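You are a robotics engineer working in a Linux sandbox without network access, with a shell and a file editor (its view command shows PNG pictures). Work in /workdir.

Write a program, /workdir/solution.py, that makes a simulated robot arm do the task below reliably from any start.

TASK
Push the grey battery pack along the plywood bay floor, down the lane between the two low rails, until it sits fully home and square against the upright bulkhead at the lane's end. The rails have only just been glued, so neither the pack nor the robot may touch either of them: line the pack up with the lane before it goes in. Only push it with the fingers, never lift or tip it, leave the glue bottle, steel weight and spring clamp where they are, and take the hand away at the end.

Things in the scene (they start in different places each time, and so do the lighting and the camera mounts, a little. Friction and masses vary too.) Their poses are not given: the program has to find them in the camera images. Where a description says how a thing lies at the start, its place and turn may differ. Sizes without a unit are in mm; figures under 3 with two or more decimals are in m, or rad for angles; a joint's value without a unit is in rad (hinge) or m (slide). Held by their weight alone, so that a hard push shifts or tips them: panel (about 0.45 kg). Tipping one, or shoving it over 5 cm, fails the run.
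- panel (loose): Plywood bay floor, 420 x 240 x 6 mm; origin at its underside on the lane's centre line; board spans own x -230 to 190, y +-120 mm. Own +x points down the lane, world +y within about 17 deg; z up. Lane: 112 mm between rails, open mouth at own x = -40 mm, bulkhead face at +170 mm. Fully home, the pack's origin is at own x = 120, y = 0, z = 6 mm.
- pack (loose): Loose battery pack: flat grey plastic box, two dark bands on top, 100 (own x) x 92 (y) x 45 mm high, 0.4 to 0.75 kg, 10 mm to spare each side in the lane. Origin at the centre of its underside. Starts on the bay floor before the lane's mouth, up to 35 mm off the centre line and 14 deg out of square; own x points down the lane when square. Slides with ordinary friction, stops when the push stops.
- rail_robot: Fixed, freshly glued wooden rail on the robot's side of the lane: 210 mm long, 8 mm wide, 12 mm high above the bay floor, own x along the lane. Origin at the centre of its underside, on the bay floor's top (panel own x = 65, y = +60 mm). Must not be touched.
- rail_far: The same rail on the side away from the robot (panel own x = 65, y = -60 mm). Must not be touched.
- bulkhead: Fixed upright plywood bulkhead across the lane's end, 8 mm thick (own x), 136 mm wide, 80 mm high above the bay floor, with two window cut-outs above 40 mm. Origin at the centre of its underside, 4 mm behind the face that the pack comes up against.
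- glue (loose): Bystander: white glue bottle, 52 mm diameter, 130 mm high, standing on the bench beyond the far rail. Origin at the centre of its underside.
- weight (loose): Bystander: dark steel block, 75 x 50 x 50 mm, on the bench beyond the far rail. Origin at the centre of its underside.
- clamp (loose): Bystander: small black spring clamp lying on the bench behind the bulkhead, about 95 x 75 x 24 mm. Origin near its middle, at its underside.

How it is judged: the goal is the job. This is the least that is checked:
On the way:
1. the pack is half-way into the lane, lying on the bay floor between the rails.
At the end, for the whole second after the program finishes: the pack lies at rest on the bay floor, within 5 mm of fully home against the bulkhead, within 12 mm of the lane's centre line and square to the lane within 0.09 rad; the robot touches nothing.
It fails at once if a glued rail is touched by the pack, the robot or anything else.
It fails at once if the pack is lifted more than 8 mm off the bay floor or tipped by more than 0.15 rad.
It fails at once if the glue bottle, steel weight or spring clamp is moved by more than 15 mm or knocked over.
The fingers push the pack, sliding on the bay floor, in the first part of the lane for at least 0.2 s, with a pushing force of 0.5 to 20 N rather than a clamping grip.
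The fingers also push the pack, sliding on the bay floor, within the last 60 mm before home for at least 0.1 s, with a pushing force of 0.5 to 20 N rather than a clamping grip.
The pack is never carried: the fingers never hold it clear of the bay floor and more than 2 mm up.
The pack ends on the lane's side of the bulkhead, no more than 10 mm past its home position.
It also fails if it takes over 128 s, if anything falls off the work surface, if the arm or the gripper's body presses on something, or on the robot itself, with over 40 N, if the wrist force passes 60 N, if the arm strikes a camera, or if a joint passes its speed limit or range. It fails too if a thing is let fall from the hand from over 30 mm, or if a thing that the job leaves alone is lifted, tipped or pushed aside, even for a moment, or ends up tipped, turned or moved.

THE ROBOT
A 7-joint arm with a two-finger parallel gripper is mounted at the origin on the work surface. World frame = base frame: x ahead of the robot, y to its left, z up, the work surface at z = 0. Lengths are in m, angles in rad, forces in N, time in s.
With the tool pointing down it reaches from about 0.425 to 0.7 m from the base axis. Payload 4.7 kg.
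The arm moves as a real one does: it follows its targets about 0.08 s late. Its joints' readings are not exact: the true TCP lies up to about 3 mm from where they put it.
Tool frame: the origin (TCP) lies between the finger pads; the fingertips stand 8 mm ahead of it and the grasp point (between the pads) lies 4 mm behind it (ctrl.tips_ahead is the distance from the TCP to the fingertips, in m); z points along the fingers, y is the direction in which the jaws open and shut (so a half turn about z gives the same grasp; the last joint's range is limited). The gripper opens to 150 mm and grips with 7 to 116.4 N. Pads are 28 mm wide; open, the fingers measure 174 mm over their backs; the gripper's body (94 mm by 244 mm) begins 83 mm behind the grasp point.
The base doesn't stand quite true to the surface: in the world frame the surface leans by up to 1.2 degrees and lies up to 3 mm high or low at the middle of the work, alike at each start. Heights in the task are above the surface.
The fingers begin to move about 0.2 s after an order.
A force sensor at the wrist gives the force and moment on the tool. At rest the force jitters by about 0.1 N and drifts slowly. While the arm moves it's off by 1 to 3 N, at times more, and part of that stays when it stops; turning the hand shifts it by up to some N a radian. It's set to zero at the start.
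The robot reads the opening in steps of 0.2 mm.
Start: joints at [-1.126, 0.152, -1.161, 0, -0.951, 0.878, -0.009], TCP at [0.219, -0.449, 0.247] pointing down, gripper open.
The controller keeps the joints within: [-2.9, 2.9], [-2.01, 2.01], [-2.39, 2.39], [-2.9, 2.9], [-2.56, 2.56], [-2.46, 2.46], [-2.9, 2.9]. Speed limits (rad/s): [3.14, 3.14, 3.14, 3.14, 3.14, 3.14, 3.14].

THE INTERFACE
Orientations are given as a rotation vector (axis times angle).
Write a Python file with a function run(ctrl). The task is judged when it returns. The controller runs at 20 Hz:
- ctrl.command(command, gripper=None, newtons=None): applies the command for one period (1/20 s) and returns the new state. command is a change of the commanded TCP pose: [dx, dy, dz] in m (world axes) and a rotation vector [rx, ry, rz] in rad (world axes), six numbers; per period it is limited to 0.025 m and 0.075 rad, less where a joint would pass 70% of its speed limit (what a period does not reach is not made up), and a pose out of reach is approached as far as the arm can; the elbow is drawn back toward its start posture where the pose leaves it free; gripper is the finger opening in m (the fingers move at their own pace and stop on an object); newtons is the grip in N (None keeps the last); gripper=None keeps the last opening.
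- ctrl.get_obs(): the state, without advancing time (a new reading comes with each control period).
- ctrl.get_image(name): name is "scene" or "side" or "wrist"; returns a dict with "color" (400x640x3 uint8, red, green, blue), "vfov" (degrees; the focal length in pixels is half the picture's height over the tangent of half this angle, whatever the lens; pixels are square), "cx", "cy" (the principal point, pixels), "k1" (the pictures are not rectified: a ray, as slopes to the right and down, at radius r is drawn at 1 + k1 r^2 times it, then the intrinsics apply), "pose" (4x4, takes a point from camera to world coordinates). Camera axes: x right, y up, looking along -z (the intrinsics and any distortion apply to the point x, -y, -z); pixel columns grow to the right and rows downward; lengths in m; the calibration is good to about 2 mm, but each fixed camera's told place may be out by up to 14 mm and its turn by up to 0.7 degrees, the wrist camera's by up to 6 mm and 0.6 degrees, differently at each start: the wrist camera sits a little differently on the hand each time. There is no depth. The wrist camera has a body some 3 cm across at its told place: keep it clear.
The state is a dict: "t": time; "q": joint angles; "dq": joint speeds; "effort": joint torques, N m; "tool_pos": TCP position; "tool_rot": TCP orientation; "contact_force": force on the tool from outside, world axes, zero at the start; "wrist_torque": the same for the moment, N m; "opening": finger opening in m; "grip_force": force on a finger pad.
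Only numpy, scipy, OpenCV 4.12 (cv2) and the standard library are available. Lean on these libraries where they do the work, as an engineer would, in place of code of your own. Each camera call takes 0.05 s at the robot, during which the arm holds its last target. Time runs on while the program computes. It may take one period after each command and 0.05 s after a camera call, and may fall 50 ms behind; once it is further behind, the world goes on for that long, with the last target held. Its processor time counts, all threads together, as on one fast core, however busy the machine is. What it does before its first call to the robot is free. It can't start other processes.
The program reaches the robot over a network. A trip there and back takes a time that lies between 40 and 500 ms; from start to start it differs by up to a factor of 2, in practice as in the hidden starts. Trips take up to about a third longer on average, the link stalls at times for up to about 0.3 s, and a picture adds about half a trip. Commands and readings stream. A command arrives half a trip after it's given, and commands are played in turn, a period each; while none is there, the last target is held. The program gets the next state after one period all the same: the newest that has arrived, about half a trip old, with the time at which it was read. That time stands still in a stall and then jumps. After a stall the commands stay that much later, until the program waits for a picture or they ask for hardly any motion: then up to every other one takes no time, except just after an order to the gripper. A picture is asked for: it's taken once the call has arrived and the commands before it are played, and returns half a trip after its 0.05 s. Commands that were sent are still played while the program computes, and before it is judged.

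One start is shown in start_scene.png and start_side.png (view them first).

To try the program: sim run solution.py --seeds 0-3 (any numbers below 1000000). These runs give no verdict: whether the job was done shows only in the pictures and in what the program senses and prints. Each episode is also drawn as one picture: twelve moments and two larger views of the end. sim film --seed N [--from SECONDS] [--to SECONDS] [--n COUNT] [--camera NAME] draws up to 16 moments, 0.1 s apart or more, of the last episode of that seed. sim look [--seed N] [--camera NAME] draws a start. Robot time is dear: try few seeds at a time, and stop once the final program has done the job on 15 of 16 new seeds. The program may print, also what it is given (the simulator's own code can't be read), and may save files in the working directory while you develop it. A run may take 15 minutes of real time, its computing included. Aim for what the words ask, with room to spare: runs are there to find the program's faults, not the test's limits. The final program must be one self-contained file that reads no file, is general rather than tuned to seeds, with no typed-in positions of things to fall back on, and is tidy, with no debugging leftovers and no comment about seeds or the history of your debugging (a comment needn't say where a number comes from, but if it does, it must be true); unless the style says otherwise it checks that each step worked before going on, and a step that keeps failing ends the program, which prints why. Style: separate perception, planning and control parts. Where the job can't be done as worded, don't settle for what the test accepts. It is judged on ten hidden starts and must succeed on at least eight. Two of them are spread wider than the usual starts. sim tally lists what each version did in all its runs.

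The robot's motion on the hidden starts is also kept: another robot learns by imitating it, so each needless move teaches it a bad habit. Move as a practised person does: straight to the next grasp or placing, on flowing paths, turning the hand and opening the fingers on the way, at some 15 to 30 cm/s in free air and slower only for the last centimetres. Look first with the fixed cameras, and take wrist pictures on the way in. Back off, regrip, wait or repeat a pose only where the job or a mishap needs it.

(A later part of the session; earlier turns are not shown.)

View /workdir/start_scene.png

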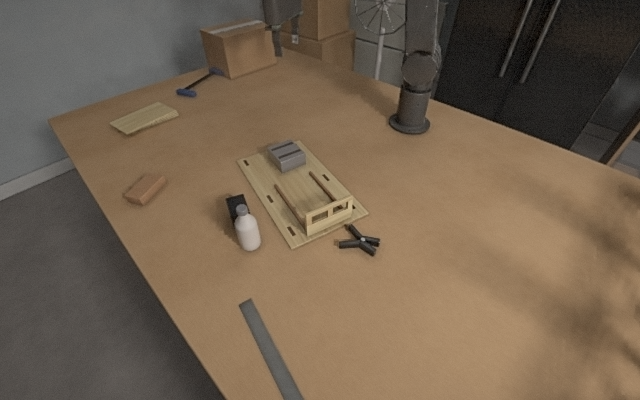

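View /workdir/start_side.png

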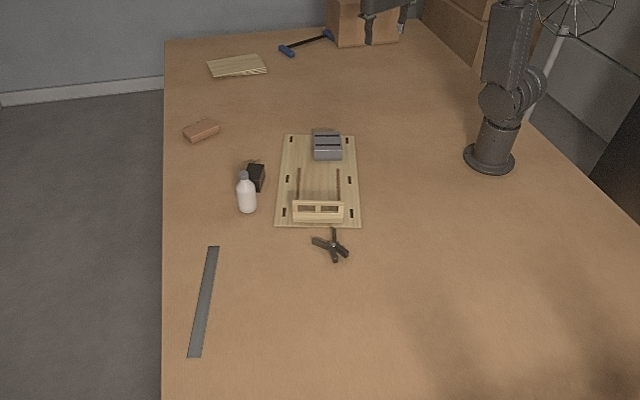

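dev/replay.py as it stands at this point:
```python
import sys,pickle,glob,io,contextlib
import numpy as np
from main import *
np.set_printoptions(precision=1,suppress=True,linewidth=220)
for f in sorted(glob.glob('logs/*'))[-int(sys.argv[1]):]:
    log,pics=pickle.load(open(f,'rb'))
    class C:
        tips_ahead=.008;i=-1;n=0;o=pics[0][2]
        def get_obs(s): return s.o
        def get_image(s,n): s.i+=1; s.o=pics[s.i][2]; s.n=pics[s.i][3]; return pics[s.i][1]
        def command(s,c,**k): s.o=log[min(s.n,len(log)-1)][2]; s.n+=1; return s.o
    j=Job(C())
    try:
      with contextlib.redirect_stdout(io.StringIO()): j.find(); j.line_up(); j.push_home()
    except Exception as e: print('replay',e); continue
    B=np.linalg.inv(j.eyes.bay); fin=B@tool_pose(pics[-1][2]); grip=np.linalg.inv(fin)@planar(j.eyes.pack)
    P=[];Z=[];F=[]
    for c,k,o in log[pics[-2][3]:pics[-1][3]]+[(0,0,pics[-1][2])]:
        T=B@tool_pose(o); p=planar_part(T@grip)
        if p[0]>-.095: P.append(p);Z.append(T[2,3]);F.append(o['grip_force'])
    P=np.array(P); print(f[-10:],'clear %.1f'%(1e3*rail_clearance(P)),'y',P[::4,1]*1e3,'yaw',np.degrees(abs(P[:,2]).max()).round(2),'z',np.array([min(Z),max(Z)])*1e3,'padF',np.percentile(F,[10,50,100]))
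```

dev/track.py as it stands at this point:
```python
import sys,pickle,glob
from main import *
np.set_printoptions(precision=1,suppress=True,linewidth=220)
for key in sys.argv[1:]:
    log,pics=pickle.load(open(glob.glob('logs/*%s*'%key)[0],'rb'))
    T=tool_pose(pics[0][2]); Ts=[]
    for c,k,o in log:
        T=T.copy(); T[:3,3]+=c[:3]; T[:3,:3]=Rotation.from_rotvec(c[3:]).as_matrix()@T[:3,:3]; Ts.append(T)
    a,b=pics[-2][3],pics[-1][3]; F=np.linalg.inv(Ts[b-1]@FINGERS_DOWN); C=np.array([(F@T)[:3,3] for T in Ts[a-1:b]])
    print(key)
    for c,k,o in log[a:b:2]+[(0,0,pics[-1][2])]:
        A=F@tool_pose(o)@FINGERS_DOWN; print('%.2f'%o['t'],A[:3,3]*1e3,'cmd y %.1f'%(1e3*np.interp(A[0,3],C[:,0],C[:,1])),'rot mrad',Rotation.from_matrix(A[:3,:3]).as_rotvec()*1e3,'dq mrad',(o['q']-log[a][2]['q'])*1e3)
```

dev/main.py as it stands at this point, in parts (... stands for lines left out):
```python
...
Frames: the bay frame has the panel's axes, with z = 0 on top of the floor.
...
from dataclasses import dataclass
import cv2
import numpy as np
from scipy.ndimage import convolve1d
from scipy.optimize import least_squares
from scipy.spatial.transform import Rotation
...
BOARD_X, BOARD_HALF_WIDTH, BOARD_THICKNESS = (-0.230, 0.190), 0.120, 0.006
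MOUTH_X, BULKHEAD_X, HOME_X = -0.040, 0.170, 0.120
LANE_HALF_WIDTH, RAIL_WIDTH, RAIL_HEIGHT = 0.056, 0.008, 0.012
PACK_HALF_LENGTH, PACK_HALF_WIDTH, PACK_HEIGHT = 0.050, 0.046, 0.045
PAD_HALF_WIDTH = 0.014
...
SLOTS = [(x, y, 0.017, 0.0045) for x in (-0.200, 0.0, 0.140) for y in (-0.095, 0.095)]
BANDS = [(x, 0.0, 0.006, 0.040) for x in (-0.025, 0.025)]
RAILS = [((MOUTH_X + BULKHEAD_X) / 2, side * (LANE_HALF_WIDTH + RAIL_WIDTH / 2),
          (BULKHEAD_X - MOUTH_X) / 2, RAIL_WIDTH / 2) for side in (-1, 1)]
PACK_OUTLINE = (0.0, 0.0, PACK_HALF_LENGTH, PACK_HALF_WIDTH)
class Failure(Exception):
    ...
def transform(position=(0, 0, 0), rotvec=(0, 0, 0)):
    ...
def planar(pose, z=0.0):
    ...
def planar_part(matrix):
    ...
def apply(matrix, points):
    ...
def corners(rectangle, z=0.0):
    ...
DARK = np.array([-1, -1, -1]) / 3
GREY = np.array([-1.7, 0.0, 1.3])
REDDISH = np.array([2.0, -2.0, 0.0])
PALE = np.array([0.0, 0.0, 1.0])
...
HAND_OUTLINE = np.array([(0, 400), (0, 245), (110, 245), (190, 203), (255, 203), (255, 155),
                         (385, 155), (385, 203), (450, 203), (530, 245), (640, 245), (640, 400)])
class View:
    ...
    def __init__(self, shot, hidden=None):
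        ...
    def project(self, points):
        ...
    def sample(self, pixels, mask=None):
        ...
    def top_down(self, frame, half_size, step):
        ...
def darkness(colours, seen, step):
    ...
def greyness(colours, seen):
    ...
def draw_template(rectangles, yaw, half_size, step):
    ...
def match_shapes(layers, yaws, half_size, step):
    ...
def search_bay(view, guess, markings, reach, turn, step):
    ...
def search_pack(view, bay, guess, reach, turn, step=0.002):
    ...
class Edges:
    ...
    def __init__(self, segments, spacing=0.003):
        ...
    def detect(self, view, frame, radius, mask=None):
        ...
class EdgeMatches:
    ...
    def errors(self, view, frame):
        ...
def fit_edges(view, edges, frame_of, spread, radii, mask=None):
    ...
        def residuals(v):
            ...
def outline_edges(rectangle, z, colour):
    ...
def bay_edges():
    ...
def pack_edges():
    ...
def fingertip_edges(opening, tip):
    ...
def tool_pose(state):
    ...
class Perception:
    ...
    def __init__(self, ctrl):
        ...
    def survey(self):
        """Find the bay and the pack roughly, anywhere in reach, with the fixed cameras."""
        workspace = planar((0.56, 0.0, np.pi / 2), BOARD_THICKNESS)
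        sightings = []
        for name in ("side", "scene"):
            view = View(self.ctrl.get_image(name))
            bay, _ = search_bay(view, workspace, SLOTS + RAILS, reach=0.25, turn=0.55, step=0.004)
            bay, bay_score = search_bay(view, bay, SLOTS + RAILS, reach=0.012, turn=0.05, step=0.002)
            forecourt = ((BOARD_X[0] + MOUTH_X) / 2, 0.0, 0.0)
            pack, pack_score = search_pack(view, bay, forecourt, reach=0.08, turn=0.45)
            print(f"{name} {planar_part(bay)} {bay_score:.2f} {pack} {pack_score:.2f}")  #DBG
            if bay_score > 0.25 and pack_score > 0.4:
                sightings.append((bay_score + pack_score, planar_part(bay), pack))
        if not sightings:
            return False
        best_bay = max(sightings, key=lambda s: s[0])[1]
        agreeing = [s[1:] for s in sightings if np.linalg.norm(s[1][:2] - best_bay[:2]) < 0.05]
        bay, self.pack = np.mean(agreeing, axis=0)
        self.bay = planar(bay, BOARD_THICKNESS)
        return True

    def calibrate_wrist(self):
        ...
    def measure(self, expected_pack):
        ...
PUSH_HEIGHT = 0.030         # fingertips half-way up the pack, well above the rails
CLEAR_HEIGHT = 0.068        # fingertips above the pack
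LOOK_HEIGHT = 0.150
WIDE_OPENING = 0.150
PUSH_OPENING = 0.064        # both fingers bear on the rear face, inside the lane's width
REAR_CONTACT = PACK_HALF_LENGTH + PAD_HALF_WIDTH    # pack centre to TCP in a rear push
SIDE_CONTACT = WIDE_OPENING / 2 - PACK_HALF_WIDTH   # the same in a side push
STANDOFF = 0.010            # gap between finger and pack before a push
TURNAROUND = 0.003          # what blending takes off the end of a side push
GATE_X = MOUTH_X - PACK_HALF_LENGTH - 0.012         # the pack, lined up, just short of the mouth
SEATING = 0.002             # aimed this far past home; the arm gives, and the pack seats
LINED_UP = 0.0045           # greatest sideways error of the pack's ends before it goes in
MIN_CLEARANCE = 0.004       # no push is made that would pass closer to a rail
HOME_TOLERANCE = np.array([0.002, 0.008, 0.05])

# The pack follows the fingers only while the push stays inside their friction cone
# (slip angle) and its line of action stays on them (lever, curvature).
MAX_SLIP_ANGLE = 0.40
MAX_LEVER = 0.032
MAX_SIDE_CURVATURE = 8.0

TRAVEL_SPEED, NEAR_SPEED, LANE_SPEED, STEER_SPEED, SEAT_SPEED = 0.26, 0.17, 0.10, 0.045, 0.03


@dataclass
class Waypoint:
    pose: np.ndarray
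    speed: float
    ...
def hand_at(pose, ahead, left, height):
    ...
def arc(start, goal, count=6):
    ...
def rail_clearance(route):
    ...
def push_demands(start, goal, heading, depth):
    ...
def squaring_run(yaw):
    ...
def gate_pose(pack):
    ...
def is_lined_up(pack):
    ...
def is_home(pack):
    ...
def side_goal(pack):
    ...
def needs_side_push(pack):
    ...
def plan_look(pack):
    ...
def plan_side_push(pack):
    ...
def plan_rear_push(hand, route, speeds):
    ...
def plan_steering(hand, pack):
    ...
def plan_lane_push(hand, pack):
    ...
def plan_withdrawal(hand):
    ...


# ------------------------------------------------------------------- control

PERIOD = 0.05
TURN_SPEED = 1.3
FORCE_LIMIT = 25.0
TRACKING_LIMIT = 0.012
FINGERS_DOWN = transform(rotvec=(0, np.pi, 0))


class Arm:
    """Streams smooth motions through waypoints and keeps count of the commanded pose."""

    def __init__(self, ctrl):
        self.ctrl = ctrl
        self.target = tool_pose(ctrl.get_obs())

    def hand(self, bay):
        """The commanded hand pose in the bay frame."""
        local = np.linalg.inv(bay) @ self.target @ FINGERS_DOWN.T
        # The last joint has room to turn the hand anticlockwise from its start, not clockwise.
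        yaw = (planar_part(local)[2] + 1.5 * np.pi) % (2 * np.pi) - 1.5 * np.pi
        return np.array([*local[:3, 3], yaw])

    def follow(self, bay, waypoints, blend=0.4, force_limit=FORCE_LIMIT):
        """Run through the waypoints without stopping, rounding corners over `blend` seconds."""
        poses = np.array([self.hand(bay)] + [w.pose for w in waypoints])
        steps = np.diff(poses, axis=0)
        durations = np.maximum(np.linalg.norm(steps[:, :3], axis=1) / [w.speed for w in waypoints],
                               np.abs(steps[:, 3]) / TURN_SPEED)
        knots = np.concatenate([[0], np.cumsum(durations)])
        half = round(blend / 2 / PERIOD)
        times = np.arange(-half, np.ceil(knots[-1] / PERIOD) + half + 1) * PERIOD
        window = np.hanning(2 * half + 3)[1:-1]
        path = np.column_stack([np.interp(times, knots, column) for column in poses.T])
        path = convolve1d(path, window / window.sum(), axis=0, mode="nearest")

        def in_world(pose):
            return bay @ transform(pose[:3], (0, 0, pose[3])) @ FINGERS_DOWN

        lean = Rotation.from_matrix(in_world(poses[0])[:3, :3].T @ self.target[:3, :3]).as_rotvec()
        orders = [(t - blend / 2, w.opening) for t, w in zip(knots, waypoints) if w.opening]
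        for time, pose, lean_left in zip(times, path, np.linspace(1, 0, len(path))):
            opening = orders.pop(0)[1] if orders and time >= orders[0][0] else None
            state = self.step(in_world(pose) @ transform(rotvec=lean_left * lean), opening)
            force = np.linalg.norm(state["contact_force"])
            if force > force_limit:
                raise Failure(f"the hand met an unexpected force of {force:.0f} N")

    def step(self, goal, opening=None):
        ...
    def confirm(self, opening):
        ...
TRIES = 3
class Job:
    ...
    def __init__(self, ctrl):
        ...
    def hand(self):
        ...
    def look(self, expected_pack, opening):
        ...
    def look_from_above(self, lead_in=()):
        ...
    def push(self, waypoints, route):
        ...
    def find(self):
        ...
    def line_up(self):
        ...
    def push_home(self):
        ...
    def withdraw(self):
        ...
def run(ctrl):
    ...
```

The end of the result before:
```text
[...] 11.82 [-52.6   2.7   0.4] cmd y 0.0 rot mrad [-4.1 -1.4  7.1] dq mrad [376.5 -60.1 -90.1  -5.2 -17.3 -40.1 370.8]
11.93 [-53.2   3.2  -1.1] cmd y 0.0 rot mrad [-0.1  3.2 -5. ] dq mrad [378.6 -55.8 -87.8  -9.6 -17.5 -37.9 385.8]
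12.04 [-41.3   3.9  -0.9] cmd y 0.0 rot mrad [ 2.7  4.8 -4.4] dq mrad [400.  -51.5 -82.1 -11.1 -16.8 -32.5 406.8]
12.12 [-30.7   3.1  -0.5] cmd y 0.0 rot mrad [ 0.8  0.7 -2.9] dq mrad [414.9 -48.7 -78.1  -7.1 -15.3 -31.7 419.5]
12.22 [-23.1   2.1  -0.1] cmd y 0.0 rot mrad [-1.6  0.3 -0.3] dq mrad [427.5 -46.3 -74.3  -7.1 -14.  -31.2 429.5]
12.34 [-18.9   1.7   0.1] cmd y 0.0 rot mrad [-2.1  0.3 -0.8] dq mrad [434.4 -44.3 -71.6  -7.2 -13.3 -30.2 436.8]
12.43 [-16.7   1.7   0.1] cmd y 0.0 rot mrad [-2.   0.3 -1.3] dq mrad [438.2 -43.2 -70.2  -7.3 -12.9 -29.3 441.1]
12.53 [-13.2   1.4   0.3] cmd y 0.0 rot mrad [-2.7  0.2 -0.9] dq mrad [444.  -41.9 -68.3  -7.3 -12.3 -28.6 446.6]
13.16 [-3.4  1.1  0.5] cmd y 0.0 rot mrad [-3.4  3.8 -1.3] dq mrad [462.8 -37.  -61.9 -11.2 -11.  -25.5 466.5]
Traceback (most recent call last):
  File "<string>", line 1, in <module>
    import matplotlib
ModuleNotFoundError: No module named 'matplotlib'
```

```bash
cd /workdir/dev; python3 - <<'E'
s=open('main.py').read()
def rep(a,b):
    global s
    assert s.count(a)==1,a
    s=s.replace(a,b)
rep("MAX_SLIP_ANGLE = 0.40","MAX_SLIP_ANGLE = 0.35")
rep("0.26, 0.17, 0.10, 0.045, 0.03","0.26, 0.17, 0.085, 0.045, 0.03")
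rep("reach=0.25, turn=0.55","reach=0.30, turn=0.55")
rep("TRACKING_LIMIT = 0.012\n","TRACKING_LIMIT = 0.012\nINWARD_DRIFT = 0.0015       # on average the hand runs this much nearer the base than commanded\n")
rep('''        self.target = tool_pose(ctrl.get_obs())

    def hand(self, bay):
        """The commanded hand pose in the bay frame."""
        local = np.linalg.inv(bay) @ self.target @ FINGERS_DOWN.T
        # The last joint has room to turn the hand anticlockwise from its start, not clockwise.
        yaw = (planar_part(local)[2] + 1.5 * np.pi) % (2 * np.pi) - 1.5 * np.pi
        return np.array([*local[:3, 3], yaw])
''','''        self.target = transform((-INWARD_DRIFT, 0, 0)) @ tool_pose(ctrl.get_obs())

    def hand(self, bay):
        """Where the hand is now, by the joints' readings."""
        return hand_pose(bay, tool_pose(self.ctrl.get_obs()))
''')
rep('''class Arm:
''','''def hand_pose(bay, tool):
    """The hand pose, in the bay frame, of a tool frame given in the world."""
    local = np.linalg.inv(bay) @ tool @ FINGERS_DOWN.T
    # The last joint has room to turn the hand anticlockwise from its start, not clockwise.
    yaw = (planar_part(local)[2] + 1.5 * np.pi) % (2 * np.pi) - 1.5 * np.pi
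    return np.array([*local[:3, 3], yaw])


class Arm:
''')
rep("np.array([self.hand(bay)] +","np.array([hand_pose(bay, self.target)] +")
open('main.py','w').write(s)
E
cat > fault.py <<'E'

_side_goal, _needs, _lined, _calls = side_goal, needs_side_push, is_lined_up, [0]
_plan = plan_side_push
def plan_side_push(pack):
    global side_goal
    if _calls[0] == 0:
        sg = -np.sign(pack[1])
        side_goal = lambda p: np.array([-0.123, sg * 0.046, sg * (0.33 if sg < 0 else -0.33)])
    r = _plan(pack); side_goal = _side_goal; _calls[0] += 1
    return r
def needs_side_push(p): return _calls[0] == 0 or _needs(p)
E
cat main.py fault.py wrap.py > dbgf.py; cat main.py wrap.py > dbg.py; cd ..; sim run dev/dbgf.py --seeds 7-9 | grep -v -e scene -e side -e drawn;  sim run dev/dbg.py --seeds 5-6 | grep -v -e scene -e side -e drawn; cd dev; python3 replay.py 2
```

```text
seed 7: ran (24.07 s, 0.16 s of it while the program computed)
  peaks (forces smoothed over 0.04 s; joint_speed as a share of its limit): {'wrist_N': 4.44, 'joint_speed': 0.32}
  printed:
    cal [ 0.77  0.95 -1.04] -0.003726309482080493 0.9027777777777778
    t=4.8 bay [586.14 -56.65   9.21] [80.87  1.02 -0.43] q=0.98,0.95 pack [-139.83   26.35    9.56] z=-0.7 exp [-143.    27.     8.6] tool [-72.53   4.76 144.92] -1.3
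    t=9.4 bay [586.57 -56.18   8.66] [80.82  1.07 -0.39] q=0.98,1.00 pack [-123.98  -44.5   -18.37] z=-0.5 exp [-123.    -46.    -18.91] tool [-78.37  -1.44  31.54] -0.6
    t=11.7 bay [586.22 -56.94   8.62] [80.81  1.08 -0.36] q=0.94,1.00 pack [-123.93  -44.46  -18.45] z=0.1 exp [-123.98  -44.5   -18.37] tool [-63.91  -0.88 150.63] 0.1
    t=16.2 bay [586.4  -56.03   8.74] [80.84  1.1  -0.36] q=1.00,0.99 pack [-122.56   -0.61   -0.25] z=-0.2 exp [-123.93    0.      0.  ] tool [-80.4   -0.27  30.52] 0.2
    t=20.8 bay [586.5  -56.71   9.48] [80.8   1.09 -0.38] q=0.93,0.84 pack [120.16   2.98   0.03] z=-0.6 exp [122.   0.   0.] tool [-64.91  -3.42  30.49] -0.1
    Pack home: -0.2 mm from the bulkhead, 3.0 mm off centre, 0.001 rad out of square.
seed 8: ran (23.21 s, 0.2 s of it while the program computed)
  peaks (forces smoothed over 0.04 s; joint_speed as a share of its limit): {'wrist_N': 11.64, 'joint_speed': 0.31}
  printed:
    cal [ 1.59  1.45 -1.23] 0.003364416254216181 0.75
    t=5.0 bay [514.3   10.27   7.25] [100.02   1.12  -0.52] q=1.00,0.95 pack [-126.58   -7.58   -3.45] z=0.4 exp [-127.     -8.     -2.86] tool [-87.41   1.81 145.04] -0.1
    t=9.2 bay [513.91  10.11   7.24] [100.06   1.12  -0.55] q=0.99,0.95 pack [-117.82   42.52  -19.11] z=-0.0 exp [-123.     46.    -18.91] tool [-84.65   0.6   30.57] 0.1
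    t=11.3 bay [514.31  10.16   7.15] [100.01   1.12  -0.57] q=0.98,0.91 pack [-118.08   42.6   -18.97] z=0.2 exp [-117.82   42.52  -19.11] tool [-64.65   0.68 150.1 ] -0.1
    t=15.3 bay [513.75  10.07   7.27] [100.01   1.12  -0.58] q=1.00,0.95 pack [-119.22   -0.56   -0.39] z=-0.6 exp [-118.08    0.      0.  ] tool [-77.98   0.36  31.14] 0.4
    t=19.8 bay [512.63  10.43   7.12] [99.95  1.13 -0.58] q=0.97,0.82 pack [119.8    1.93  -0.11] z=0.5 exp [122.   0.   0.] tool [-64.3   -2.79  30.21] 0.3
    Pack home: 0.2 mm from the bulkhead, 1.9 mm off centre, -0.002 rad out of square.
seed 9: ran (23.64 s, 0.21 s of it while the program computed)
  peaks (forces smoothed over 0.04 s; joint_speed as a share of its limit): {'wrist_N': 4.49, 'joint_speed': 0.33}
  printed:
    cal [-0.12 -3.36 -0.48] -0.0001976231700972523 0.7638888888888888
    t=4.8 bay [595.76 -12.33  11.15] [99.7   0.51 -0.68] q=0.88,1.00 pack [-129.67   28.63   11.99] z=0.3 exp [-127.     26.     11.46] tool [-56.95 -10.44 144.1 ] -0.6
    t=9.5 bay [596.64 -12.52  11.24] [99.71  0.54 -0.67] q=0.96,0.95 pack [-124.97  -42.75  -18.56] z=-1.1 exp [-123.    -46.    -18.91] tool [-75.81  -1.66  31.53] -0.4
    t=11.5 bay [596.89 -12.02  11.29] [99.72  0.54 -0.66] q=0.88,0.97 pack [-124.82  -42.45  -18.79] z=-0.6 exp [-124.97  -42.75  -18.56] tool [-65.29  -0.37 150.45] 0.2
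    t=15.9 bay [595.96 -12.77  11.34] [99.76  0.54 -0.65] q=1.00,0.98 pack [-123.87   -2.42   -0.44] z=-0.3 exp [-124.82    0.      0.  ] tool [-80.94   1.25  30.75] 0.2
    t=20.4 bay [595.97 -13.54   8.95] [99.75  0.62 -0.64] q=0.92,0.90 pack [120.33   1.28   0.06] z=-1.6 exp [122.   0.   0.] tool [-65.08  -0.34  34.75] -0.1
    Pack home: -0.3 mm from the bulkhead, 1.3 mm off centre, 0.001 rad out of square.
3 run
seed 5: ran (15.09 s, 0.16 s of it while the program computed)
  peaks (forces smoothed over 0.04 s; joint_speed as a share of its limit): {'wrist_N': 5.07, 'joint_speed': 0.3}
  printed:
    cal [-4.21 -2.13  3.13] 0.0030610122659701375 0.8194444444444444
    t=4.7 bay [497.45   2.64   8.65] [82.72  0.71 -0.68] q=0.94,0.97 pack [-145.92   -8.09  -13.17] z=0.4 exp [-147.    -10.    -14.32] tool [-79.87  -7.91 145.13] -1.5
    t=7.7 bay [497.04   1.91   8.45] [82.68  0.71 -0.69] q=0.89,0.99 pack [-100.45   -2.65   -0.6 ] z=-1.2 exp [-102.    0.    0.] tool [-65.17   0.87  32.07] 0.6
    t=11.8 bay [496.35   1.63   7.51] [82.66  0.77 -0.7 ] q=0.96,0.88 pack [120.14  -2.3    0.05] z=-1.4 exp [122.   0.   0.] tool [-64.9    1.75  33.03] 0.1
    Pack home: -0.1 mm from the bulkhead, -2.3 mm off centre, 0.001 rad out of square.
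seed 6: ran (16.43 s, 0.15 s of it while the program computed)
  peaks (forces smoothed over 0.04 s; joint_speed as a share of its limit): {'wrist_N': 4.14, 'joint_speed': 0.3}
  printed:
    cal [ 0.26 -1.38 -5.43] -0.0024914290354347357 0.8333333333333334
    t=5.0 bay [479.8   -3.63   6.26] [85.9   0.97  0.11] q=0.89,0.99 pack [-123.19    9.64   -4.82] z=-0.1 exp [-124.     11.     -5.73] tool [-71.88  -1.46 147.35] -1.8
    t=8.2 bay [480.56  -3.55   6.11] [85.9   0.98  0.1 ] q=1.00,1.00 pack [-122.59    1.62   -0.44] z=-0.7 exp [-123.19    0.08   -0.41] tool [-80.2   -1.03  31.47] -0.2
    t=13.0 bay [480.44  -4.3    6.08] [85.82  0.99  0.15] q=0.94,0.74 pack [120.05   1.18   0.05] z=-0.3 exp [122.   0.   0.] tool [-64.39  -2.12  30.98] -0.0
    Pack home: -0.0 mm from the bulkhead, 1.2 mm off centre, 0.001 rad out of square.
2 run
941013.pkl clear 5.9 y [-3.5 -3.8 -3.3 -2.4 -2.2 -2.1 -2.  -1.3 -0.1  0.6  0.4 -0.4 -1.1 -1.7 -2.2] yaw 0.39 z [30.6 31.9] padF [0.7 0.8 1.9]
941637.pkl clear 6.4 y [0.8 0.4 0.3 0.3 0.3 0.4 0.5 0.6 0.8 1.3 2.3 3.4 2.9 1.9 1.6] yaw 0.26 z [29.2 31.1] padF [0.7 0.8 1.2]
```

```bash
cd /workdir/dev; ls logs | tail -5; python3 track.py $(ls logs | tail -5 | head -3 | cut -c8-13) | cut -c1-110
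```

```text
1799213928720.pkl
1799213929676.pkl
1799213930292.pkl
1799213941013.pkl
1799213941637.pkl
928720
16.23 [-261.2    1.3    0.3] cmd y 0.4 rot mrad [-4.3 -1.  -1. ] dq mrad [0. 0. 0. 0. 0. 0. 0.]
16.35 [-261.2    1.3    0.3] cmd y 0.4 rot mrad [-4.2 -1.  -1. ] dq mrad [ 0.  -0.  -0.   0.   0.   0.1 -0. ]
16.45 [-261.1    1.3    0.3] cmd y 0.4 rot mrad [-4.2 -1.  -0.9] dq mrad [ 0.1 -0.   0.   0.   0.   0.2 -0.1]
16.54 [-261.1    1.3    0.3] cmd y 0.4 rot mrad [-4.1 -1.1 -0.9] dq mrad [ 0.1 -0.  -0.   0.   0.   0.2 -0.1]
16.66 [-261.1    1.3    0.3] cmd y 0.4 rot mrad [-4.2 -1.  -0.9] dq mrad [ 0.  -0.   0.   0.   0.   0.2 -0.1]
16.75 [-261.1    1.3    0.3] cmd y 0.4 rot mrad [-4.2 -1.  -1.3] dq mrad [ 0.1 -0.   0.   0.   0.   0.2  0.3]
16.85 [-259.6    0.9    0.3] cmd y 0.4 rot mrad [-4.2 -1.  -3.8] dq mrad [ 2.7 -0.   0.  -0.   0.   0.2  5.4]
16.93 [-256.3   -0.     0.4] cmd y 0.3 rot mrad [-4.3 -1.1 -4.4] dq mrad [ 8.3 -0.   0.  -0.   0.   0.2 11.7]
17.01 [-252.6   -1.     0.5] cmd y 0.1 rot mrad [-4.5 -1.2 -4.6] dq mrad [14.6 -0.1 -0.1  0.   0.1  0.1 18.2]
17.07 [-248.8   -1.6    0.7] cmd y -0.1 rot mrad [-5.7 -1.  -4.7] dq mrad [20.9 -2.4 -3.  -0.   0.  -1.5 24.5]
17.26 [-236.3   -1.3    0.7] cmd y -0.3 rot mrad [-6.4 -0.9 -6. ] dq mrad [ 40.9 -11.6 -15.6  -0.3  -1.9  -7.3
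17.36 [-230.8   -0.5    0.8] cmd y -0.2 rot mrad [-5.9  1.2 -7.9] dq mrad [ 51.  -16.8 -22.6  -2.6  -3.7 -10.8
17.44 [-223.3    0.     0.8] cmd y -0.2 rot mrad [-5.3  0.9 -6.2] dq mrad [ 63.  -21.3 -28.7  -2.6  -5.5 -13.2
17.54 [-213.2    0.2    0.8] cmd y -0.1 rot mrad [-5.2 -1.7 -4.3] dq mrad [ 77.7 -26.1 -35.4  -0.3  -7.2 -16.1
17.66 [-203.2    0.4    0.8] cmd y -0.1 rot mrad [-5.1 -2.  -2.3] dq mrad [ 94.1 -31.1 -42.2  -0.2  -8.7 -19.2
17.73 [-196.8    0.4    0.8] cmd y -0.0 rot mrad [-5.1 -2.1 -1.6] dq mrad [104.7 -33.9 -46.2  -0.2  -9.6 -21. 
17.82 [-189.6    0.5    0.8] cmd y -0.0 rot mrad [-5.1 -2.3 -1.1] dq mrad [116.4 -36.8 -50.3  -0.2 -10.5 -22.8
17.88 [-184.     0.5    0.8] cmd y 0.0 rot mrad [-5.1 -2.4 -0.9] dq mrad [125.9 -38.9 -53.2  -0.3 -11.1 -24.1 
18.04 [-170.4    0.6    0.7] cmd y 0.0 rot mrad [-4.9 -2.8 -0.8] dq mrad [148.5 -43.1 -59.5  -0.3 -12.4 -26.9 
18.14 [-162.3    0.8    0.6] cmd y 0.0 rot mrad [-4.5 -1.8 -0.5] dq mrad [163.  -45.3 -63.   -1.5 -13.1 -28.4 
18.25 [-153.3    0.8    0.6] cmd y 0.0 rot mrad [-4.5 -1.2 -0.5] dq mrad [178.5 -47.4 -66.1  -2.3 -13.7 -29.7 
18.33 [-146.3    0.8    0.5] cmd y 0.0 rot mrad [-4.3 -1.1 -0.4] dq mrad [190.6 -48.7 -68.3  -2.6 -14.1 -30.7 
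18.43 [-137.8    0.9    0.5] cmd y 0.0 rot mrad [-4.1 -1.  -0.3] dq mrad [205.1 -50.  -70.4  -2.9 -14.5 -31.5 
18.56 [-127.2    0.9    0.5] cmd y 0.0 rot mrad [-4.2 -0.8 -0.3] dq mrad [223.3 -51.2 -72.5  -3.2 -14.8 -32.4 
18.64 [-120.2    0.9    0.5] cmd y 0.0 rot mrad [-4.2 -0.8 -0.3] dq mrad [235.4 -51.7 -73.5  -3.4 -15.  -32.8 
18.75 [-111.     0.9    0.5] cmd y 0.0 rot mrad [-4.1 -0.8 -0.3] dq mrad [251.1 -52.  -74.3  -3.6 -15.1 -33.1 
18.85 [-102.5    0.9    0.5] cmd y 0.0 rot mrad [-4.2 -0.7 -0.3] dq mrad [265.7 -52.1 -74.7  -3.8 -15.1 -33.3 
18.96 [-93.2   1.    0.5] cmd y 0.0 rot mrad [-4.2 -0.9 -0.2] dq mrad [281.5 -52.  -74.9  -3.8 -15.1 -33.3 281
19.06 [-84.5   1.2   0.6] cmd y 0.0 rot mrad [-4.2 -1.1 -0.1] dq mrad [296.2 -51.9 -75.   -3.8 -15.2 -33.3 296
19.12 [-78.8   1.4   0.6] cmd y 0.0 rot mrad [-4.2 -1.2 -0.1] dq mrad [306.  -51.9 -75.1  -3.7 -15.2 -33.3 306
19.22 [-70.9   1.7   0.8] cmd y 0.0 rot mrad [-4.5 -1.3 -0.2] dq mrad [319.3 -51.9 -75.1  -3.7 -15.2 -33.3 319
19.35 [-59.9   2.3   1. ] cmd y 0.0 rot mrad [-4.7 -0.8  0. ] dq mrad [338.6 -51.7 -74.9  -4.5 -15.2 -33.2 338
19.46 [-51.4   2.9  -0. ] cmd y 0.0 rot mrad [-3.3  0.1 -0.5] dq mrad [353.7 -48.8 -73.8  -5.5 -15.1 -33.  354
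19.53 [-45.    3.4  -0.4] cmd y 0.0 rot mrad [-1.3  0.2 -0.4] dq mrad [364.6 -46.  -71.   -5.4 -15.1 -30.9 365
19.66 [-34.4   3.1  -0.4] cmd y 0.0 rot mrad [-0.5  0.1  0.1] dq mrad [382.4 -41.2 -65.2  -5.4 -14.1 -27.7 382
19.75 [-27.4   2.5  -0.3] cmd y 0.0 rot mrad [-1.2 -0.1  0.6] dq mrad [394.  -38.2 -61.5  -5.3 -12.8 -26.2 393
19.86 [-21.5   2.1  -0.2] cmd y 0.0 rot mrad [-1.8 -0.2  0.7] dq mrad [403.8 -35.6 -58.2  -5.3 -11.7 -24.9 403
19.94 [-18.5   1.8  -0.2] cmd y 0.0 rot mrad [-2.4 -0.3  0.4] dq mrad [408.8 -34.2 -56.4  -5.3 -11.1 -24.3 408
20.05 [-15.4   1.5   0.1] cmd y 0.0 rot mrad [-2.9 -0.4 -0.2] dq mrad [414.  -32.8 -54.3  -5.3 -10.5 -23.4 414
20.16 [-12.2   1.2   0.2] cmd y 0.0 rot mrad [-3.3 -0.5 -0.4] dq mrad [419.2 -31.5 -52.3  -5.3 -10.  -22.6 419
20.24 [-9.7  1.1  0.3] cmd y 0.0 rot mrad [-3.7 -0.6 -0.5] dq mrad [423.4 -30.5 -50.9  -5.3  -9.6 -22.1 424. ]
20.35 [-6.4  1.   0.4] cmd y 0.0 rot mrad [-4.  -0.7 -0.4] dq mrad [428.8 -29.1 -49.   -5.3  -9.2 -21.4 429.4]
20.81 [-3.6  1.1  0.5] cmd y 0.0 rot mrad [-3.4  4.3 -1.7] dq mrad [436.9 -26.8 -46.1 -10.2  -8.8 -18.7 439.5]
929676
15.40 [-254.8    1.4    0.5] cmd y -1.0 rot mrad [-3.8 -0.9 -0.4] dq mrad [0. 0. 0. 0. 0. 0. 0.]
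15.48 [-254.8    1.4    0.5] cmd y -1.0 rot mrad [-3.8 -0.9 -1.1] dq mrad [-0.1  0.   0.  -0.   0.  -0.   0.6]
15.54 [-254.6    1.3    0.5] cmd y -1.0 rot mrad [-3.9 -0.8 -0.9] dq mrad [ 0.4 -0.   0.  -0.   0.  -0.   0.9]
15.67 [-254.1    1.     0.5] cmd y -1.0 rot mrad [-3.9 -0.9 -0.4] dq mrad [ 1.3 -0.   0.  -0.  -0.  -0.   1.3]
15.76 [-253.9    0.9    0.5] cmd y -1.0 rot mrad [-3.8 -1.  -0.2] dq mrad [ 1.8  0.  -0.  -0.  -0.   0.   1.7]
15.84 [-253.5    0.7    0.5] cmd y -1.0 rot mrad [-3.9 -0.9 -0.4] dq mrad [ 2.6 -0.   0.  -0.1  0.   0.   2.6]
15.98 [-251.3   -0.2    0.3] cmd y -0.8 rot mrad [-3.7 -1.1 -2.2] dq mrad [ 6.7  0.1 -0.  -0.1 -1.7 -1.6  8.5]
16.09 [-248.1   -2.4    0.5] cmd y -0.6 rot mrad [-8.8  1.4 -4.2] dq mrad [13.4 -3.9 -4.9 -0.  -3.  -9.3 17.2]
16.18 [-243.1   -1.9    0.4] cmd y -0.4 rot mrad [-8.8  1.2 -5.5] dq mrad [ 20.7 -10.8 -14.   -0.1  -4.7 -13.2
16.27 [-238.6   -1.7    0.5] cmd y -0.2 rot mrad [-10.3   5.4  -5.8] dq mrad [ 30.  -19.6 -25.3  -3.5  -6.4 -2
16.34 [-233.8   -0.6    0.6] cmd y -0.2 rot mrad [ -8.1   6.3 -11.9] dq mrad [ 38.3 -26.5 -34.   -5.5  -8.  -2
16.48 [-220.5    0.5    0.7] cmd y -0.1 rot mrad [ -5.5   4.  -10.1] dq mrad [ 58.2 -40.9 -52.4  -5.1 -12.  -2
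16.57 [-211.8    0.8    0.7] cmd y -0.1 rot mrad [-5.1  2.3 -6.9] dq mrad [ 71.2 -49.6 -63.6  -4.  -14.4 -30.1
16.62 [-207.2    0.8    0.7] cmd y -0.1 rot mrad [-5.   1.5 -5.5] dq mrad [ 78.4 -54.2 -69.4  -3.5 -15.6 -32.1
16.78 [-193.2    1.     0.7] cmd y -0.0 rot mrad [-4.7  0.5 -2.4] dq mrad [101.  -67.9 -86.9  -3.1 -19.2 -38.5
16.88 [-185.3    0.6    0.6] cmd y -0.0 rot mrad [-5.6 -3.6  2.3] dq mrad [111.4 -73.8 -94.5   0.9 -20.9 -41.1
16.93 [-181.8    0.6    0.6] cmd y -0.0 rot mrad [-5.8 -2.9  2.4] dq mrad [118.  -77.4 -99.1   0.1 -21.6 -43.1
17.08 [-168.5    0.7    0.6] cmd y -0.0 rot mrad [-5.5 -2.9  0.8] dq mrad [ 141.2  -89.5 -114.4   -0.4  -24.8 
17.18 [-159.8    0.7    0.6] cmd y -0.0 rot mrad [-5.5 -3.3  0.2] dq mrad [ 156.2  -96.7 -123.5   -0.5  -26.7 
17.27 [-151.9    0.7    0.6] cmd y -0.0 rot mrad [-5.4 -3.5 -0.2] dq mrad [ 170.2 -103.1 -131.6   -0.5  -28.3 
17.38 [-143.8    0.8    0.6] cmd y -0.0 rot mrad [-5.2 -2.5 -0.2] dq mrad [ 185.6 -109.8 -139.9   -1.9  -30.  
17.43 [-139.9    0.9    0.6] cmd y -0.0 rot mrad [-5.1 -1.9 -0.2] dq mrad [ 193.2 -113.  -144.    -2.6  -30.7 
17.59 [-126.1    1.     0.6] cmd y -0.0 rot mrad [-4.8 -1.1 -0.2] dq mrad [ 219.2 -123.1 -156.6   -4.   -33.3 
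17.60 [-125.3    1.     0.6] cmd y -0.0 rot mrad [-4.7 -1.1 -0.2] dq mrad [ 220.5 -123.5 -157.3   -4.1  -33.4 
17.75 [-112.8    1.1    0.6] cmd y -0.0 rot mrad [-4.6 -0.8 -0.2] dq mrad [ 244.2 -131.8 -167.6   -4.9  -35.4 
17.84 [-105.     1.1    0.6] cmd y -0.0 rot mrad [-4.5 -0.9  0.3] dq mrad [ 258.7 -136.3 -173.4   -5.1  -36.6 
17.98 [-98.9   1.3   0.5] cmd y -0.0 rot mrad [-4.3  1.   0. ] dq mrad [ 271.8 -140.3 -178.7   -7.3  -37.4  -7
18.02 [-98.    1.5   0.6] cmd y -0.0 rot mrad [-3.7  6.9 -2.1] dq mrad [ 278.4 -142.2 -180.9  -13.5  -37.6  -7
18.18 [-83.3   1.8   0.6] cmd y -0.0 rot mrad [-3.   4.4 -1.8] dq mrad [ 304.5 -148.9 -189.6  -11.7  -39.7  -7
18.27 [-75.4   1.7   0.6] cmd y -0.0 rot mrad [-3.2  4.2 -0.8] dq mrad [ 319.7 -152.4 -194.   -11.7  -40.4  -7
18.38 [-65.7   1.6   0.5] cmd y -0.0 rot mrad [-3.4  3.2 -0.3] dq mrad [ 337.7 -156.1 -198.8  -11.   -41.3  -7
18.45 [-59.4   1.5   0.5] cmd y -0.0 rot mrad [-3.5  2.  -0.2] dq mrad [ 348.8 -158.2 -201.6   -9.9  -41.7  -8
18.55 [-50.5   1.4   0.5] cmd y -0.0 rot mrad [-3.7  1.  -0.2] dq mrad [ 365.5 -161.  -205.2   -9.1  -42.3  -8
18.64 [-42.4   1.4   0.5] cmd y -0.0 rot mrad [-3.8  0.4 -0.2] dq mrad [ 380.8 -163.3 -208.3   -8.8  -42.7  -8
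18.78 [-30.6   1.3   0.5] cmd y -0.0 rot mrad [-4.  -0.2  0. ] dq mrad [ 403.6 -166.1 -212.    -8.5  -43.2  -8
18.88 [-24.    1.3   0.5] cmd y -0.0 rot mrad [-4.  -0.5  0.2] dq mrad [ 416.4 -167.3 -213.9   -8.4  -43.4  -8
18.99 [-19.3   1.3   0.5] cmd y -0.0 rot mrad [-4.  -0.6  0.1] dq mrad [ 425.8 -168.1 -215.1   -8.4  -43.4  -8
19.08 [-16.4   1.3   0.5] cmd y -0.0 rot mrad [-4.1 -0.7 -0.3] dq mrad [ 431.4 -168.6 -215.7   -8.5  -43.4  -8
19.18 [-13.7   1.3   0.5] cmd y -0.0 rot mrad [-4.1 -0.7 -0.6] dq mrad [ 436.6 -169.  -216.3   -8.5  -43.4  -8
19.28 [-10.5   1.3   0.5] cmd y -0.0 rot mrad [-4.  -0.8 -0.6] dq mrad [ 443.  -169.4 -217.    -8.5  -43.4  -8
19.36 [-8.2  1.3  0.5] cmd y -0.0 rot mrad [-4.  -0.9 -0.6] dq mrad [ 447.6 -169.7 -217.4   -8.5  -43.4  -85.2
19.82 [-1.6  1.4  0.5] cmd y -0.0 rot mrad [-4.   0.1  2. ] dq mrad [ 461.4 -170.4 -218.5   -9.7  -43.4  -85.3
930292
15.94 [-262.2   -0.3    0.4] cmd y -2.1 rot mrad [-5.7 -0.1 -4.2] dq mrad [0. 0. 0. 0. 0. 0. 0.]
16.04 [-261.3   -0.6    0.5] cmd y -2.1 rot mrad [-5.2 -0.4 -2.8] dq mrad [ 1.4  0.   0.1  0.  -0.   0.6 -0. ]
16.14 [-260.7   -0.7    0.5] cmd y -2.1 rot mrad [-4.9 -0.6 -1.9] dq mrad [ 2.3 -0.   0.1  0.  -0.   1.  -0. ]
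16.23 [-260.4   -0.9    0.5] cmd y -2.1 rot mrad [-4.8 -0.6 -1.3] dq mrad [ 2.8 -0.   0.1  0.  -0.   1.1 -0. ]
16.33 [-259.8   -1.2    0.5] cmd y -2.1 rot mrad [-4.8 -0.6 -0.4] dq mrad [ 3.7  0.   0.1 -0.   0.   1.1 -0. ]
16.40 [-259.    -1.6    0.5] cmd y -2.1 rot mrad [-4.8 -0.6 -1.1] dq mrad [ 5.2  0.   0.1 -0.  -0.   1.1  2.1]
16.50 [-256.8   -2.8    0.5] cmd y -2.1 rot mrad [-5.1 -0.6 -2.4] dq mrad [ 8.9 -0.2 -0.3  0.   0.1  0.8  7.2]
16.62 [-252.1   -3.2    0.2] cmd y -2.0 rot mrad [-6.9  0.2 -5.2] dq mrad [ 15.5  -7.7 -11.8  -0.   -0.3  -5.7
16.68 [-248.5   -2.7    0.3] cmd y -1.9 rot mrad [-6.5 -0.1 -5.9] dq mrad [ 19.9 -13.3 -19.4  -0.   -2.4  -9.3
16.83 [-238.1   -1.2    0.4] cmd y -1.6 rot mrad [ -5.7   0.3 -10.7] dq mrad [ 33.5 -30.  -42.6  -1.   -8.2 -2
16.93 [-228.9   -0.5    0.4] cmd y -1.3 rot mrad [ -5.   -0.8 -10.2] dq mrad [ 45.3 -42.  -59.4  -0.5 -12.4 -2
17.04 [-219.2   -0.2    0.6] cmd y -0.9 rot mrad [-5.3 -1.3 -6.8] dq mrad [ 58.3 -54.8 -76.7  -0.2 -16.4 -37.4
17.09 [-214.9   -0.     0.7] cmd y -0.8 rot mrad [-5.4 -1.4 -5.5] dq mrad [ 64.3 -60.4 -84.5  -0.2 -18.1 -41.3
17.22 [-204.1    0.5    0.7] cmd y -0.4 rot mrad [-5.3 -1.7 -3. ] dq mrad [  79.2  -73.8 -103.    -0.2  -22.3 
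17.30 [-196.9    0.7    0.7] cmd y -0.2 rot mrad [-5.  -2.2 -1.7] dq mrad [  89.2  -82.  -114.3   -0.1  -24.9 
17.39 [-190.7    0.8    0.7] cmd y -0.1 rot mrad [-5.6 -1.7 -1.5] dq mrad [  98.3  -89.5 -124.7   -0.4  -26.8 
17.53 [-178.4    0.9    0.6] cmd y -0.0 rot mrad [-5.2 -2.4 -0.9] dq mrad [ 116.1 -102.  -142.    -0.2  -30.7 
17.64 [-169.3    1.     0.6] cmd y -0.0 rot mrad [-4.9 -1.9 -0.6] dq mrad [ 130.1 -111.1 -154.6   -1.1  -33.3 
17.73 [-162.6    1.1    0.6] cmd y -0.0 rot mrad [-4.8 -1.2 -0.5] dq mrad [ 140.6 -118.  -163.9   -2.   -35.2 
17.78 [-157.7    1.1    0.6] cmd y -0.0 rot mrad [-4.6 -1.1 -0.4] dq mrad [ 148.2 -122.6 -170.2   -2.3  -36.6 
17.94 [-144.3    1.2    0.6] cmd y -0.0 rot mrad [-4.6 -0.8 -0.3] dq mrad [ 168.9 -134.6 -186.6   -2.9  -40.  
18.02 [-138.     1.2    0.6] cmd y -0.0 rot mrad [-4.5 -0.7 -0.3] dq mrad [ 178.8 -140.  -194.    -3.2  -41.5 
18.13 [-128.1    1.2    0.6] cmd y -0.0 rot mrad [-4.5 -0.7 -0.3] dq mrad [ 194.4 -148.1 -205.    -3.5  -43.7 
18.24 [-118.9    1.2    0.6] cmd y -0.0 rot mrad [-4.5 -0.6 -0.3] dq mrad [ 208.9 -155.2 -214.7   -3.8  -45.7 
18.29 [-114.7    1.2    0.6] cmd y -0.0 rot mrad [-4.5 -0.6 -0.2] dq mrad [ 215.7 -158.4 -219.    -4.   -46.6 
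18.39 [-106.2    1.2    0.6] cmd y -0.0 rot mrad [-4.5 -0.6 -0.3] dq mrad [ 229.3 -164.6 -227.3   -4.2  -48.2 
18.48 [-99.1   1.2   0.6] cmd y -0.0 rot mrad [-4.4 -0.6 -0.3] dq mrad [ 240.7 -169.4 -233.8   -4.4  -49.6 -11
18.64 [-84.9   1.2   0.6] cmd y -0.0 rot mrad [-4.4 -0.6 -0.2] dq mrad [ 263.8 -178.5 -246.1   -4.9  -52.  -11
18.73 [-77.1   1.2   0.6] cmd y -0.0 rot mrad [-4.4 -0.6 -0.2] dq mrad [ 276.6 -183.1 -252.3   -5.1  -53.2 -12
18.82 [-69.3   1.2   0.5] cmd y -0.0 rot mrad [-4.4 -0.6 -0.2] dq mrad [ 289.5 -187.4 -258.2   -5.3  -54.4 -12
18.94 [-59.4   1.2   0.5] cmd y -0.0 rot mrad [-4.4 -0.6 -0.3] dq mrad [ 306.  -192.6 -265.1   -5.6  -55.7 -12
19.02 [-53.1   1.3   0.5] cmd y -0.0 rot mrad [-4.3 -0.6 -0.2] dq mrad [ 316.7 -195.6 -269.3   -5.8  -56.5 -12
19.13 [-43.1   1.2   0.5] cmd y -0.0 rot mrad [-4.4 -0.6 -0.2] dq mrad [ 333.3 -200.1 -275.2   -6.1  -57.6 -13
19.23 [-35.4   1.2   0.5] cmd y -0.0 rot mrad [-4.3 -0.7 -0.1] dq mrad [ 346.3 -203.2 -279.5   -6.2  -58.4 -13
19.34 [-26.6   1.2   0.6] cmd y -0.0 rot mrad [-4.4 -0.8  0.2] dq mrad [ 361.1 -206.4 -283.8   -6.3  -59.2 -13
19.43 [-22.    1.2   0.5] cmd y -0.0 rot mrad [-4.4 -0.8  0.3] dq mrad [ 369.  -207.9 -286.    -6.5  -59.6 -13
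19.52 [-18.3   1.2   0.5] cmd y -0.0 rot mrad [-4.3 -0.6  0. ] dq mrad [ 375.4 -209.2 -287.7   -6.8  -59.9 -13
19.62 [-15.5   1.3   0.5] cmd y -0.0 rot mrad [-4.3 -0.4 -0.4] dq mrad [ 380.4 -210.1 -289.1   -7.1  -60.  -13
19.73 [-12.3   1.3   0.5] cmd y -0.0 rot mrad [-4.3 -0.5 -0.5] dq mrad [ 385.8 -211.  -290.4   -7.1  -60.2 -13
19.84 [-9.   1.3  0.5] cmd y -0.0 rot mrad [-4.3 -0.5 -0.5] dq mrad [ 391.4 -211.9 -291.6   -7.2  -60.4 -137.2
19.91 [-7.   1.3  0.5] cmd y -0.0 rot mrad [-4.3 -0.6 -0.4] dq mrad [ 394.8 -212.5 -292.4   -7.2  -60.5 -137.5
20.02 [-3.7  1.2  0.5] cmd y -0.0 rot mrad [-4.3 -0.7 -0.2] dq mrad [ 400.5 -213.3 -293.5   -7.2  -60.6 -137.9
20.43 [-3.1  1.3  0.5] cmd y -0.0 rot mrad [-4.3  4.1 -0.3] dq mrad [ 404.9 -214.  -294.4  -12.1  -60.6 -138.5
```

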